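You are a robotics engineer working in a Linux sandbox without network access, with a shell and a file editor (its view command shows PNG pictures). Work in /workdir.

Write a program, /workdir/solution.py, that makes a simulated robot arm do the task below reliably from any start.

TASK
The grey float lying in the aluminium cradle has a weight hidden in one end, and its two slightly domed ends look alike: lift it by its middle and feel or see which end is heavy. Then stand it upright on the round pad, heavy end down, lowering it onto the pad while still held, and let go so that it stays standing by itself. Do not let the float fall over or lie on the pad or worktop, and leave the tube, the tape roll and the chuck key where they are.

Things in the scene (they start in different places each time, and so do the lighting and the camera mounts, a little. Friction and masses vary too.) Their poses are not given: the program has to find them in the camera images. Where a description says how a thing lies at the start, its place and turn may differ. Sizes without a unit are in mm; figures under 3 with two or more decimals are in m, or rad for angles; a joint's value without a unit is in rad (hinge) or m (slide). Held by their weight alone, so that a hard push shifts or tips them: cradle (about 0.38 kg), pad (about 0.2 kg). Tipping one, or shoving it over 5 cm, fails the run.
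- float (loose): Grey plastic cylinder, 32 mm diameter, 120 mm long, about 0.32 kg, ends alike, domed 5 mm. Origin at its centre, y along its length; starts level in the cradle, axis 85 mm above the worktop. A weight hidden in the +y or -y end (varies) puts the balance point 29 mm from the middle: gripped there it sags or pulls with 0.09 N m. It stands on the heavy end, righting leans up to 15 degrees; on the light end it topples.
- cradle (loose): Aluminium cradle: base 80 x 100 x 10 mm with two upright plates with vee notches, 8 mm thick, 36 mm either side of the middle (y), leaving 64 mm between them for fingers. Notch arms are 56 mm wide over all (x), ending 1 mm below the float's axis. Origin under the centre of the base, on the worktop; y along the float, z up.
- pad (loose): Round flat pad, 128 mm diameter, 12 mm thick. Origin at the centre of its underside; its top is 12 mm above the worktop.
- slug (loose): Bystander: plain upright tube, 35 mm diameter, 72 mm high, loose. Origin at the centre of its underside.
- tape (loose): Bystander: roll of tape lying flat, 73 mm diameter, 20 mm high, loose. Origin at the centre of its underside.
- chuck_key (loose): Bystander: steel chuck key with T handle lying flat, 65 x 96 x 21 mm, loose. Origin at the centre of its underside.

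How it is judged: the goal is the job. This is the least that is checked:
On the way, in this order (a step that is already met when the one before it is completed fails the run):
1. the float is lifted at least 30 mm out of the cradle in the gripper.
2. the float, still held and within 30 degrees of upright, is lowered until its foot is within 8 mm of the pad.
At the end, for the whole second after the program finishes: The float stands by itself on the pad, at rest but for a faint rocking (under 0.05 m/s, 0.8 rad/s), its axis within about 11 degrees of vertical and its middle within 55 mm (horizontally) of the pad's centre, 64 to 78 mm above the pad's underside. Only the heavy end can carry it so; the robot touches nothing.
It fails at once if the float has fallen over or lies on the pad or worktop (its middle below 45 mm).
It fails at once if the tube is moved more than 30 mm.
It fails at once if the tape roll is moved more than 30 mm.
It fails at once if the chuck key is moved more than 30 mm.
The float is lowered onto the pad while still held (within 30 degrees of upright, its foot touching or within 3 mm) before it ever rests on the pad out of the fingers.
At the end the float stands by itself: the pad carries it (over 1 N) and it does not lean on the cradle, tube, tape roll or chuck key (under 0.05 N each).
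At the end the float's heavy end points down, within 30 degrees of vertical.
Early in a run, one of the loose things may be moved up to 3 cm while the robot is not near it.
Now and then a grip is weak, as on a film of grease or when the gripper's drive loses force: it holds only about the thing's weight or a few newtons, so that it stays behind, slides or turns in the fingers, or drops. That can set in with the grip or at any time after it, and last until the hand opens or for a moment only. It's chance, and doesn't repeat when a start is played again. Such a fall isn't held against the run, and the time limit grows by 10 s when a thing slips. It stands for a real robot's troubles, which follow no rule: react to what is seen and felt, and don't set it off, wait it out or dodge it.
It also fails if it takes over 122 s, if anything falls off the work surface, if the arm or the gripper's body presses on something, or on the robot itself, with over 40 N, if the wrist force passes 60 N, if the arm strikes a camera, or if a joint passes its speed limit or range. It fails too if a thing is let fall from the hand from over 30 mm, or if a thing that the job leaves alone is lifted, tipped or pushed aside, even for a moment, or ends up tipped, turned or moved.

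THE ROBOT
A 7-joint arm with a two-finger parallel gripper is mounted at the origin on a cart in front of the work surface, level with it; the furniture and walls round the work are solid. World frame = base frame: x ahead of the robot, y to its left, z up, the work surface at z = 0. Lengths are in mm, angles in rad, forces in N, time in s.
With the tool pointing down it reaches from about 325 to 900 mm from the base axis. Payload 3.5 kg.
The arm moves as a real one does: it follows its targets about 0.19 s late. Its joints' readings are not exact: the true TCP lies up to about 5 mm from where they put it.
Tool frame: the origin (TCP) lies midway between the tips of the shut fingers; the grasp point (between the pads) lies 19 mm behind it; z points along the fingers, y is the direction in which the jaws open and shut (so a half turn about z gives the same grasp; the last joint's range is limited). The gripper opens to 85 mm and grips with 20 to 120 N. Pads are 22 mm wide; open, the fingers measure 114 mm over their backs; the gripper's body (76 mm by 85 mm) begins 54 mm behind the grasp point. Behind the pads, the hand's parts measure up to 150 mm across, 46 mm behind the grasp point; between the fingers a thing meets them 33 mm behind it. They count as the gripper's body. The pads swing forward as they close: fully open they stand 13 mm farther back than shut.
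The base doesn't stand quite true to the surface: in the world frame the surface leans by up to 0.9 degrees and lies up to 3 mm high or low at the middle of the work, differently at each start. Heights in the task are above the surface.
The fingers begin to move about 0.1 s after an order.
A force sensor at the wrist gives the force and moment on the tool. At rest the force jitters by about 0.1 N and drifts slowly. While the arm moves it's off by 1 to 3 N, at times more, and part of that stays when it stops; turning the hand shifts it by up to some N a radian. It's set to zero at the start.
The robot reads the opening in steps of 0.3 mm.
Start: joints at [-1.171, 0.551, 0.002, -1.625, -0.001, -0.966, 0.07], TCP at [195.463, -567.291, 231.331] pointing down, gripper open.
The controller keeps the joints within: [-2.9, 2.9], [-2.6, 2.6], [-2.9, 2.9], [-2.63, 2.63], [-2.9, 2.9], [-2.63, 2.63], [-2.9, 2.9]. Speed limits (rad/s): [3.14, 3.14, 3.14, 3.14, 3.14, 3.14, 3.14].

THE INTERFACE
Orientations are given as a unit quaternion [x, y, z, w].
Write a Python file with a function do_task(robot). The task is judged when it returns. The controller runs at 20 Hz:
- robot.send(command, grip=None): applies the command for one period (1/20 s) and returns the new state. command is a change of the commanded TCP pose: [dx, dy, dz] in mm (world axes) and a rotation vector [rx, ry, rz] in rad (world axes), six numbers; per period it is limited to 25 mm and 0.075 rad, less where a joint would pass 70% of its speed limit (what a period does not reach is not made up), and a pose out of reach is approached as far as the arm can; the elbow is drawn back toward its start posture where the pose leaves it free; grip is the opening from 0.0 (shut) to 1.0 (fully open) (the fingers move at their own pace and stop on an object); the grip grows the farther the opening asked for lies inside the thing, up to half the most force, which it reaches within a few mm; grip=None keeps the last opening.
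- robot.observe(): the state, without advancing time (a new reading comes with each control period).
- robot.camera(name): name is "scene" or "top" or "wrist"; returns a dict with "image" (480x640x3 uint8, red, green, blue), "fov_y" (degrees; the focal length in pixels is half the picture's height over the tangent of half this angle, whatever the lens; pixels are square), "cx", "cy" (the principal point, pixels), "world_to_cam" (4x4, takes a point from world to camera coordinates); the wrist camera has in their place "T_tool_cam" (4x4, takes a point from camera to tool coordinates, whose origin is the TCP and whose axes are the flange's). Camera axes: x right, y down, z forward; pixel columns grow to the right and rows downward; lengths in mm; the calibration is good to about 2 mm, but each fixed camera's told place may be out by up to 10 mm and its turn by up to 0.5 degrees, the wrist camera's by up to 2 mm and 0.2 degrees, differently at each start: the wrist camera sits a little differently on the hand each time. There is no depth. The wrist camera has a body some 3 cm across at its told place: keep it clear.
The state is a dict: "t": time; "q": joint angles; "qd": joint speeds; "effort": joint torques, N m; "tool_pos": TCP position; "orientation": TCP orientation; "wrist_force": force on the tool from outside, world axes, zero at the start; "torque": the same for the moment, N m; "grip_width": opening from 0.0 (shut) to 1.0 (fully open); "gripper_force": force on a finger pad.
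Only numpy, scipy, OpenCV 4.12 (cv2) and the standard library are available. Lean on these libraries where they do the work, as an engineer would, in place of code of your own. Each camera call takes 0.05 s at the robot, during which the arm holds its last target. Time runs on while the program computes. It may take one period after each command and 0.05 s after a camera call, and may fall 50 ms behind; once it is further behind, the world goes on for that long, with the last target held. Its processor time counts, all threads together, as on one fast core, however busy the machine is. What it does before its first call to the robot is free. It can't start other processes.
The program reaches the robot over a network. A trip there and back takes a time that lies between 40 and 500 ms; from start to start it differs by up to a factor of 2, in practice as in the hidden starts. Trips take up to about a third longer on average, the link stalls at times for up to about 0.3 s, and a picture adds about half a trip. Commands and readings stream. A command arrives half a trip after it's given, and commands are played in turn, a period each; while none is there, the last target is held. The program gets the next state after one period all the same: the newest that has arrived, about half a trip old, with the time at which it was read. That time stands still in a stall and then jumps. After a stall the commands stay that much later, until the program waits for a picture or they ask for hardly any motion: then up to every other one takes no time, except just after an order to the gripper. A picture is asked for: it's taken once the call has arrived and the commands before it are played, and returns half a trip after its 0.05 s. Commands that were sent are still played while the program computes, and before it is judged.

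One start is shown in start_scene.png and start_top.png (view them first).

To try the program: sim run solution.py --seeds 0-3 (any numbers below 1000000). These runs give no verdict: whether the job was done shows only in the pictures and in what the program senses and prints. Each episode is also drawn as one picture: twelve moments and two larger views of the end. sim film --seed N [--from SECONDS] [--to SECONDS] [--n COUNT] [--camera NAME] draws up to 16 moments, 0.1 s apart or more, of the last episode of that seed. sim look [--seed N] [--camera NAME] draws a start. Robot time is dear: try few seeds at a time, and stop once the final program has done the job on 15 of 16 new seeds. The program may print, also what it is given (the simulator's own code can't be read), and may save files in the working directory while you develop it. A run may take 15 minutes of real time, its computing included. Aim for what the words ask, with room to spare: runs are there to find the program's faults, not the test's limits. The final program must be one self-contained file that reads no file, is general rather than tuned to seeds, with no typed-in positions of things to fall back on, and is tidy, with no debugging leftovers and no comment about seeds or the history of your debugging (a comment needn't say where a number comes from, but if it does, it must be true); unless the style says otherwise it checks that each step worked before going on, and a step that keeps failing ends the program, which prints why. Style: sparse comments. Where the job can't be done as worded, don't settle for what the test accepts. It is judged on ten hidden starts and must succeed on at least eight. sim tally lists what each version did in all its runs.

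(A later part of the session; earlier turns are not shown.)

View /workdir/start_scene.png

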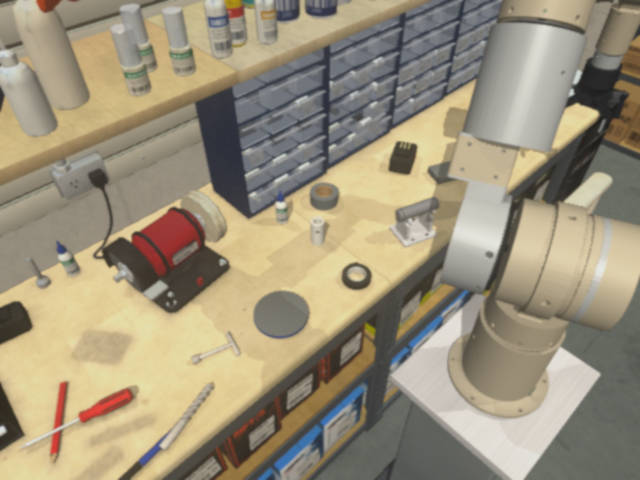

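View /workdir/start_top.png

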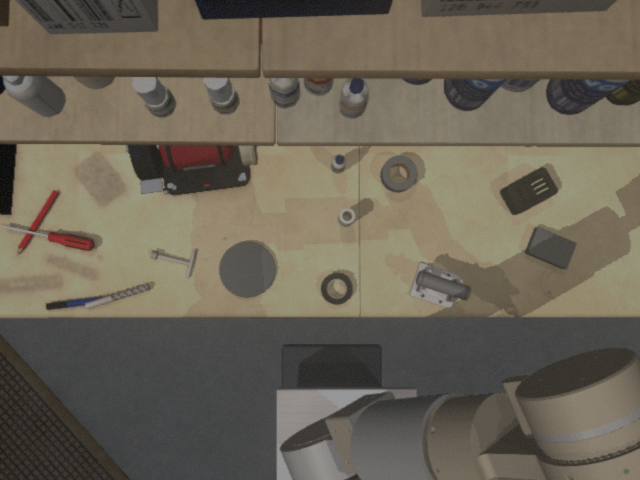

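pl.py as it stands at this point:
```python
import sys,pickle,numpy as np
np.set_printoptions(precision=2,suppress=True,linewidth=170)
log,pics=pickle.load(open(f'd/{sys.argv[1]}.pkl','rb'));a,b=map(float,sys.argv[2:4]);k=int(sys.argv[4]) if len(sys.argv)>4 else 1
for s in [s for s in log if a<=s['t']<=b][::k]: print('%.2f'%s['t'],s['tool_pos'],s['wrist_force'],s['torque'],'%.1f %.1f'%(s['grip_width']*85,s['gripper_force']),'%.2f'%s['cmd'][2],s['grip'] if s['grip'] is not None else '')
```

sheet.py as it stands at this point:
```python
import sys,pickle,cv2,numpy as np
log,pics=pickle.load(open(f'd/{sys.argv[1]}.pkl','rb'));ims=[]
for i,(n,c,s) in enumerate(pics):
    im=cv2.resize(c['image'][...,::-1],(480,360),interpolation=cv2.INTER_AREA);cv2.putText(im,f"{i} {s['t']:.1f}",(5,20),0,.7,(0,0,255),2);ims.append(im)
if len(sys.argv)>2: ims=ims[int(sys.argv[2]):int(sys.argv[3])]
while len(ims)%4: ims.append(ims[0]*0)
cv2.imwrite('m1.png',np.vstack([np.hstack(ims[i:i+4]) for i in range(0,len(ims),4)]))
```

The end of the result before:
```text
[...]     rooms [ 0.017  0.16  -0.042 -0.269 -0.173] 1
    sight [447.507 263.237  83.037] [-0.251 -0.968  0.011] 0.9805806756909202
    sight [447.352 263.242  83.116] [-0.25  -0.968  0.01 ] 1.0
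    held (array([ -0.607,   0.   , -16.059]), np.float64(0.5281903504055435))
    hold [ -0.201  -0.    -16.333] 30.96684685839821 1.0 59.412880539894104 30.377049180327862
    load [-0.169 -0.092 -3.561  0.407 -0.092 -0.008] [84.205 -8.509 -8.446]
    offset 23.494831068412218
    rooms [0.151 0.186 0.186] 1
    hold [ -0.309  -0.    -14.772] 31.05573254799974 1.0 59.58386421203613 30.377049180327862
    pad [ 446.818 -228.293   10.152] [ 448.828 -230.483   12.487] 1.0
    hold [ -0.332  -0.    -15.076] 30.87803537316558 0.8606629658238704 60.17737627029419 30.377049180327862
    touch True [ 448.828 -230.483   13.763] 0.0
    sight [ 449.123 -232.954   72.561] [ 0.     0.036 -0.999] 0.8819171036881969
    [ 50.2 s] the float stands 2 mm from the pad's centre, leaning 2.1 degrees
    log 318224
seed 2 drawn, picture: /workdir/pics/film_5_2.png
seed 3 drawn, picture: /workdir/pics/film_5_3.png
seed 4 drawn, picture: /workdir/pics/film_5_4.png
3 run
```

View /workdir/pics/film_5_2.png

```bash
cd /workdir; sim film --seed 2 --from 47.5 --to 53.2 --n 16 --camera wrist; python3 pl.py 318224 41 50 2; python3 sheet.py 318224
```

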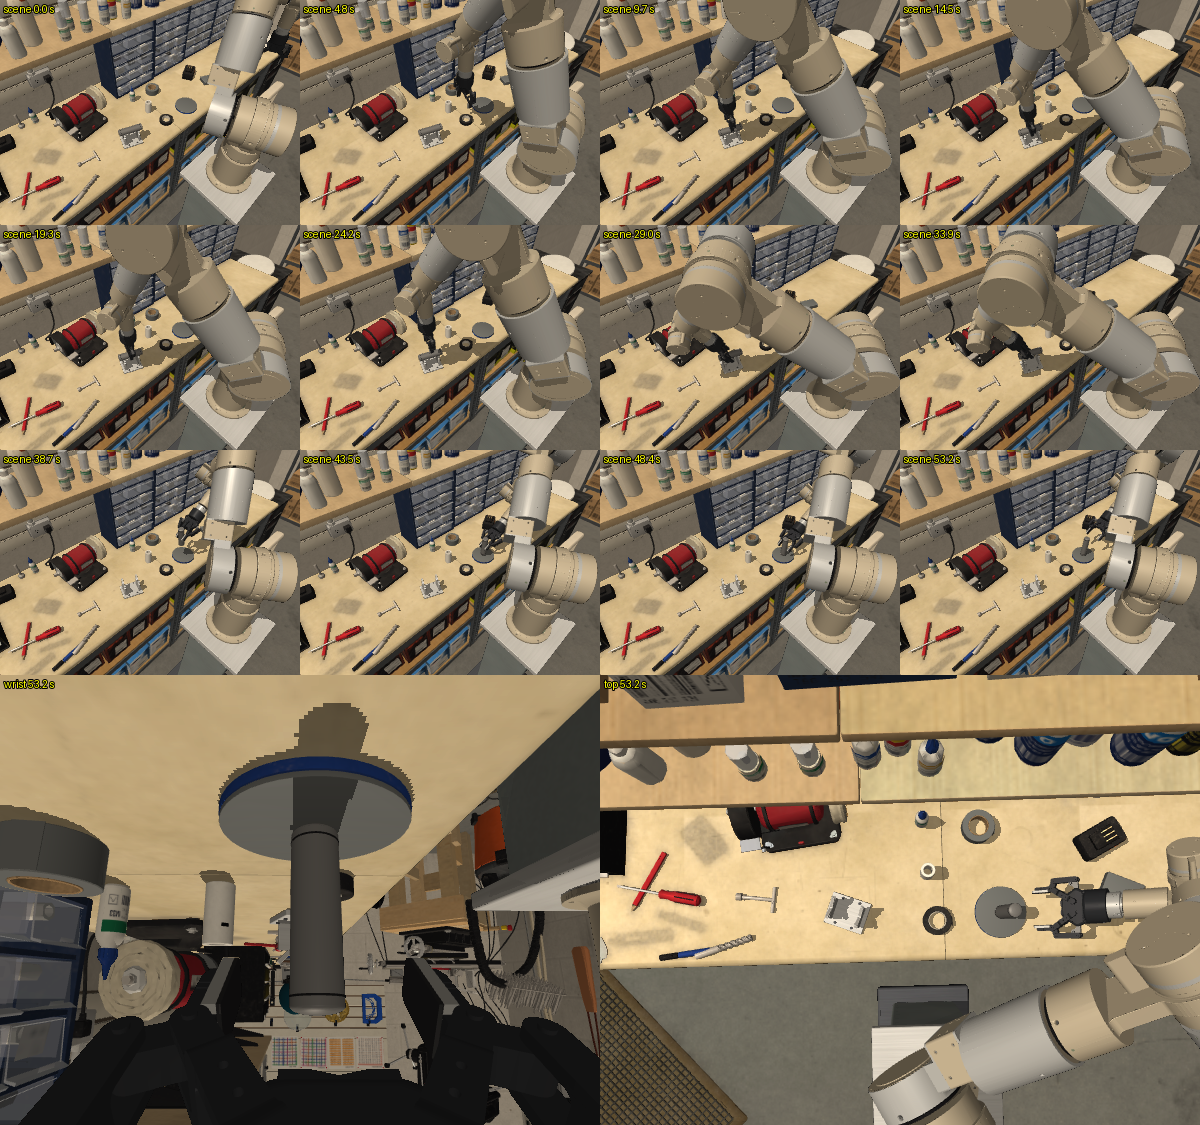

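```text
picture: /workdir/pics/part_0_2.png
41.02 [ 428.37 -156.83   97.21] [ 0.14 -0.01 -3.58] [-1.22 -0.04 -0.02] 30.4 59.6 -0.90 
41.12 [ 428.4  -156.83   97.23] [ 0.04 -0.07 -3.82] [-1.2  -0.02  0.  ] 30.4 59.6 -1.84 
41.28 [ 428.43 -156.83   97.24] [ 0.11 -0.12 -3.7 ] [-1.21 -0.03  0.01] 30.4 59.6 -2.47 
41.33 [ 428.43 -156.81   97.23] [ 0.03 -0.03 -3.79] [-1.2  -0.02 -0.02] 30.4 59.6 -2.78 
41.43 [ 428.44 -156.81   97.25] [ 0.21 -0.07 -3.59] [-1.2  -0.03  0.  ] 30.4 59.6 -2.78 
41.66 [ 428.43 -156.77   97.31] [-0.02 -0.11 -3.73] [-1.2  -0.03 -0.01] 30.4 59.6 -2.47 
41.73 [ 428.44 -156.68   97.35] [ 0.02 -0.08 -3.56] [-1.21 -0.02  0.  ] 30.4 59.6 -1.84 
41.82 [ 428.41 -156.69   97.04] [-0.04 -0.13 -3.89] [-1.22 -0.03 -0.01] 30.4 59.6 -0.90 
41.92 [ 428.32 -156.44   95.42] [ 0.13  0.18 -3.2 ] [-1.18 -0.01  0.01] 30.4 59.6 0.00 
42.07 [ 428.01 -156.3    89.77] [-0.5   0.33 -3.37] [-1.21 -0.02  0.  ] 30.4 59.6 0.00 
42.12 [ 427.72 -156.31   87.29] [-0.05  0.06 -3.47] [-1.21 -0.02 -0.01] 30.4 59.6 0.00 
42.22 [ 427.18 -156.22   82.  ] [ 0.38  0.05 -3.53] [-1.22 -0.02 -0.01] 30.4 59.6 0.00 
42.31 [ 426.72 -156.1    77.1 ] [ 0.16 -0.07 -3.2 ] [-1.21 -0.03  0.01] 30.4 59.6 0.00 
42.35 [ 426.51 -156.06   75.  ] [ 0.35 -0.55 -3.69] [-1.24 -0.01  0.  ] 30.4 59.6 0.00 
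42.45 [ 426.05 -155.82   71.59] [-0.07  0.01 -3.67] [-1.22 -0.02  0.01] 30.4 59.6 0.00 
42.54 [ 426.19 -156.04   69.79] [ 0.25 -0.22 -3.33] [-1.19 -0.03  0.  ] 30.4 59.6 0.00 
42.64 [ 425.97 -156.11   67.55] [ 0.13 -0.57 -3.89] [-1.23 -0.02  0.01] 30.4 59.6 0.00 
42.85 [ 425.76 -155.94   65.79] [-0.08 -0.12 -3.77] [-1.21 -0.03  0.01] 30.4 59.6 0.00 
42.92 [ 425.76 -156.     65.7 ] [-0.   -0.07 -3.63] [-1.2  -0.01  0.01] 30.4 59.6 0.00 
43.02 [ 425.75 -155.99   65.62] [ 0.05 -0.1  -3.49] [-1.21 -0.03 -0.01] 30.4 59.6 0.00 
43.15 [ 425.72 -155.99   65.53] [ 0.09 -0.04 -3.52] [-1.2  -0.03  0.01] 30.4 59.6 -0.12 
43.25 [ 425.66 -156.1    65.47] [-0.16 -0.2  -3.53] [-1.21 -0.03  0.01] 30.4 59.6 -0.12 
43.35 [ 425.59 -156.23   65.43] [ 0.04 -0.28 -3.62] [-1.22 -0.01 -0.01] 30.4 59.6 -0.12 
43.45 [ 425.56 -156.3    65.4 ] [ 0.02  0.01 -3.61] [-1.19 -0.01  0.01] 30.4 59.6 -0.12 
43.54 [ 425.53 -156.36   65.39] [ 0.05 -0.15 -3.66] [-1.22 -0.02 -0.  ] 30.4 59.6 -0.12 
43.64 [ 425.54 -156.38   65.39] [-0.   -0.14 -3.62] [-1.21 -0.03  0.  ] 30.4 59.6 -0.12 
43.67 [ 425.58 -156.36   65.4 ] [-0.02 -0.02 -3.68] [-1.2   0.    0.01] 30.4 59.6 -0.12 
43.77 [ 425.7  -156.26   65.43] [ 0.   -0.13 -3.63] [-1.21 -0.02  0.  ] 30.4 59.6 -0.12 
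43.80 [ 425.72 -156.25   65.43] [ 0.11  0.01 -3.68] [-1.22 -0.02 -0.01] 30.4 59.6 -0.12 
43.92 [ 425.7  -156.2    65.27] [ 0.07 -0.04 -3.8 ] [-1.19 -0.02 -0.02] 30.4 59.6 -0.12 
44.02 [ 425.69 -156.14   65.08] [ 0.17 -0.27 -3.61] [-1.2  -0.02 -0.01] 30.4 59.6 -0.12 
44.26 [ 425.61 -156.02   64.52] [ 0.1  -0.06 -3.77] [-1.21 -0.03  0.  ] 30.4 59.6 -0.12 
44.27 [ 425.6  -156.01   64.49] [ 0.08  0.04 -3.71] [-1.21 -0.02 -0.  ] 30.4 59.6 -0.12 
44.38 [ 425.59 -156.01   64.39] [ 0.04 -0.11 -3.62] [-1.2  -0.03 -0.01] 30.4 59.6 -0.12 
44.53 [ 425.54 -155.96   64.02] [-0.08 -0.15 -3.65] [-1.2  -0.03  0.01] 30.4 59.6 -0.12 
44.63 [ 425.49 -155.9    63.68] [ 0.05 -0.01 -3.77] [-1.22 -0.01 -0.01] 30.4 59.6 -0.12 
44.76 [ 425.56 -155.98   63.27] [ 0.18 -0.04 -3.52] [-1.21 -0.01  0.  ] 30.4 59.6 -0.12 
44.85 [ 425.61 -156.01   63.03] [-0.02 -0.04 -3.57] [-1.2  -0.03 -0.03] 30.4 59.6 -0.12 
44.95 [ 425.63 -156.04   62.79] [ 0.02 -0.15 -3.61] [-1.2  -0.02 -0.01] 30.4 59.6 -0.12 
45.04 [ 425.65 -156.05   62.58] [ 0.01 -0.2  -3.65] [-1.2  -0.03  0.01] 30.4 59.6 -0.12 
45.08 [ 425.64 -156.05   62.51] [-0.01 -0.08 -3.63] [-1.2  -0.02 -0.  ] 30.4 59.6 -0.12 
45.17 [ 425.67 -156.06   62.31] [-0.01 -0.09 -3.65] [-1.21 -0.03  0.01] 30.4 59.6 -0.12 
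45.34 [ 425.66 -156.06   61.94] [-0.08 -0.06 -3.57] [-1.21 -0.02 -0.  ] 30.4 59.6 -0.12 
45.43 [ 425.66 -156.08   61.74] [-0.05  0.06 -3.63] [-1.21 -0.03  0.  ] 30.4 59.6 -0.12 
45.48 [ 425.67 -156.07   61.64] [-0.14  0.04 -3.77] [-1.21 -0.02  0.02] 30.4 59.6 -0.12 
45.58 [ 425.67 -156.06   61.4 ] [ 0.05 -0.11 -3.61] [-1.21 -0.01  0.  ] 30.4 59.6 -0.12 
45.70 [ 425.66 -156.07   61.11] [ 0.15  0.01 -3.61] [-1.19 -0.02 -0.01] 30.4 59.6 -0.12 
45.80 [ 425.67 -156.03   61.  ] [-0.09 -0.33 -2.89] [-1.09 -0.02 -0.  ] 30.4 59.6 -0.12 
45.92 [ 425.67 -155.99   60.91] [ 0.02 -0.57 -1.52] [-0.92 -0.   -0.02] 30.4 59.6 1.89 
46.07 [ 425.65 -155.92   60.84] [-0.02 -0.97  0.64] [-0.66 -0.02  0.01] 30.4 59.7 0.00 
46.17 [ 425.65 -155.86   60.79] [ 0.14 -1.37  2.76] [-0.36 -0.03 -0.03] 30.4 59.8 0.00 
46.21 [ 425.64 -155.84   60.77] [ 0.25 -1.52  3.89] [-0.21 -0.02  0.01] 30.4 59.9 0.00 
46.27 [ 425.63 -155.76   60.73] [ 0.09 -2.01  5.89] [ 0.08 -0.02 -0.01] 30.4 60.0 0.00 
46.38 [ 425.63 -155.68   60.69] [ 0.11 -2.42  7.75] [ 0.29 -0.02 -0.  ] 30.4 60.1 0.00 
46.52 [ 425.64 -155.63   60.66] [ 0.16 -2.72  9.17] [ 0.51 -0.03  0.01] 30.4 60.2 0.00 
46.65 [ 425.64 -155.74   60.69] [-0.19 -2.15  7.48] [0.31 0.04 0.06] 30.4 60.3 0.00 
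47.61 [ 425.68 -155.94   60.73] [-0.54 -0.89  4.03] [-0.09  0.06  0.09] 30.4 60.1 0.00 
47.71 [ 425.7  -155.95   60.73] [-0.37 -0.78  3.87] [-0.08  0.06  0.1 ] 30.4 60.1 0.00 
47.85 [ 425.69 -155.96   60.73] [-0.43 -0.71  3.98] [-0.06  0.07  0.11] 30.4 60.1 0.00 
47.95 [ 425.69 -155.96   60.73] [-0.57 -0.76  3.75] [-0.04  0.07  0.09] 30.4 60.1 0.00 
48.04 [ 425.69 -155.97   60.73] [-0.5  -0.56  3.98] [-0.03  0.08  0.09] 30.4 60.1 0.00 
48.14 [ 425.7  -155.97   60.73] [-0.47 -0.63  3.92] [-0.04  0.09  0.1 ] 30.4 60.1 0.00 
48.19 [ 425.69 -155.96   60.73] [-0.4  -0.62  4.05] [-0.02  0.06  0.09] 30.4 60.1 0.00 
48.29 [ 426.04 -156.41   59.7 ] [ 0.12  0.18 -0.35] [-0.66 -0.02 -0.  ] 43.5 0.0 0.00 
48.46 [ 426.08 -156.45   59.69] [ 0.28  0.03 -0.49] [-0.68 -0.   -0.01] 67.7 0.0 0.00 
48.55 [ 426.07 -156.55   59.75] [ 0.24 -0.17 -0.33] [-0.66 -0.01  0.01] 72.2 0.0 0.00 
48.62 [ 426.06 -156.47   59.75] [ 0.01  0.04 -0.52] [-0.66 -0.    0.01] 72.2 0.0 0.00 
48.72 [ 426.08 -156.52   59.78] [ 0.31 -0.01 -0.44] [-0.68 -0.02  0.02] 72.2 0.0 0.69 
48.84 [ 426.1  -156.52   59.8 ] [ 0.09 -0.08 -0.43] [-0.67 -0.01 -0.  ] 72.2 0.0 1.45 
48.97 [ 426.09 -156.55   59.81] [ 0.06 -0.11 -0.48] [-0.66 -0.02  0.01] 72.2 0.0 2.04 
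49.07 [ 426.11 -156.52   59.8 ] [ 0.09 -0.12 -0.57] [-0.67 -0.02 -0.01] 72.2 0.0 2.44 
49.13 [ 426.11 -156.55   59.8 ] [ 0.17 -0.08 -0.52] [-0.68 -0.02 -0.01] 72.2 0.0 2.67 
49.18 [ 425.99 -156.46   59.94] [-0.03 -0.05 -0.33] [-0.68 -0.01 -0.01] 72.2 0.0 2.71 
49.28 [ 425.86 -156.32   60.21] [ 0.1  -0.07 -0.47] [-0.67 -0.04  0.  ] 72.2 0.0 2.58 
49.41 [ 425.32 -156.34   61.15] [ 0.12  0.24 -0.7 ] [-0.67 -0.01 -0.01] 72.2 0.0 2.26 
49.51 [ 425.38 -159.11   62.86] [ 0.4  -0.17 -1.15] [-0.69 -0.02  0.01] 72.2 0.0 1.77 
49.57 [ 425.54 -162.03   64.41] [ 0.92  0.19 -0.03] [-0.66 -0.03 -0.01] 72.2 0.0 1.09 
49.67 [ 425.73 -168.44   67.99] [-0.06  0.95 -0.92] [-0.67 -0.02  0.  ] 72.2 0.0 0.24 
49.84 [ 425.71 -183.     76.07] [-0.02  0.22 -0.62] [-0.67 -0.01 -0.02] 72.2 0.0 0.00 
49.92 [ 425.63 -189.92   79.88] [ 0.14  0.03 -0.75] [-0.67 -0.01 -0.01] 72.2 0.0 0.00 
50.00 [ 425.61 -197.22   84.02] [ 0.49 -0.29 -0.7 ] [-0.65 -0.   -0.01] 72.2 0.0 0.00
```

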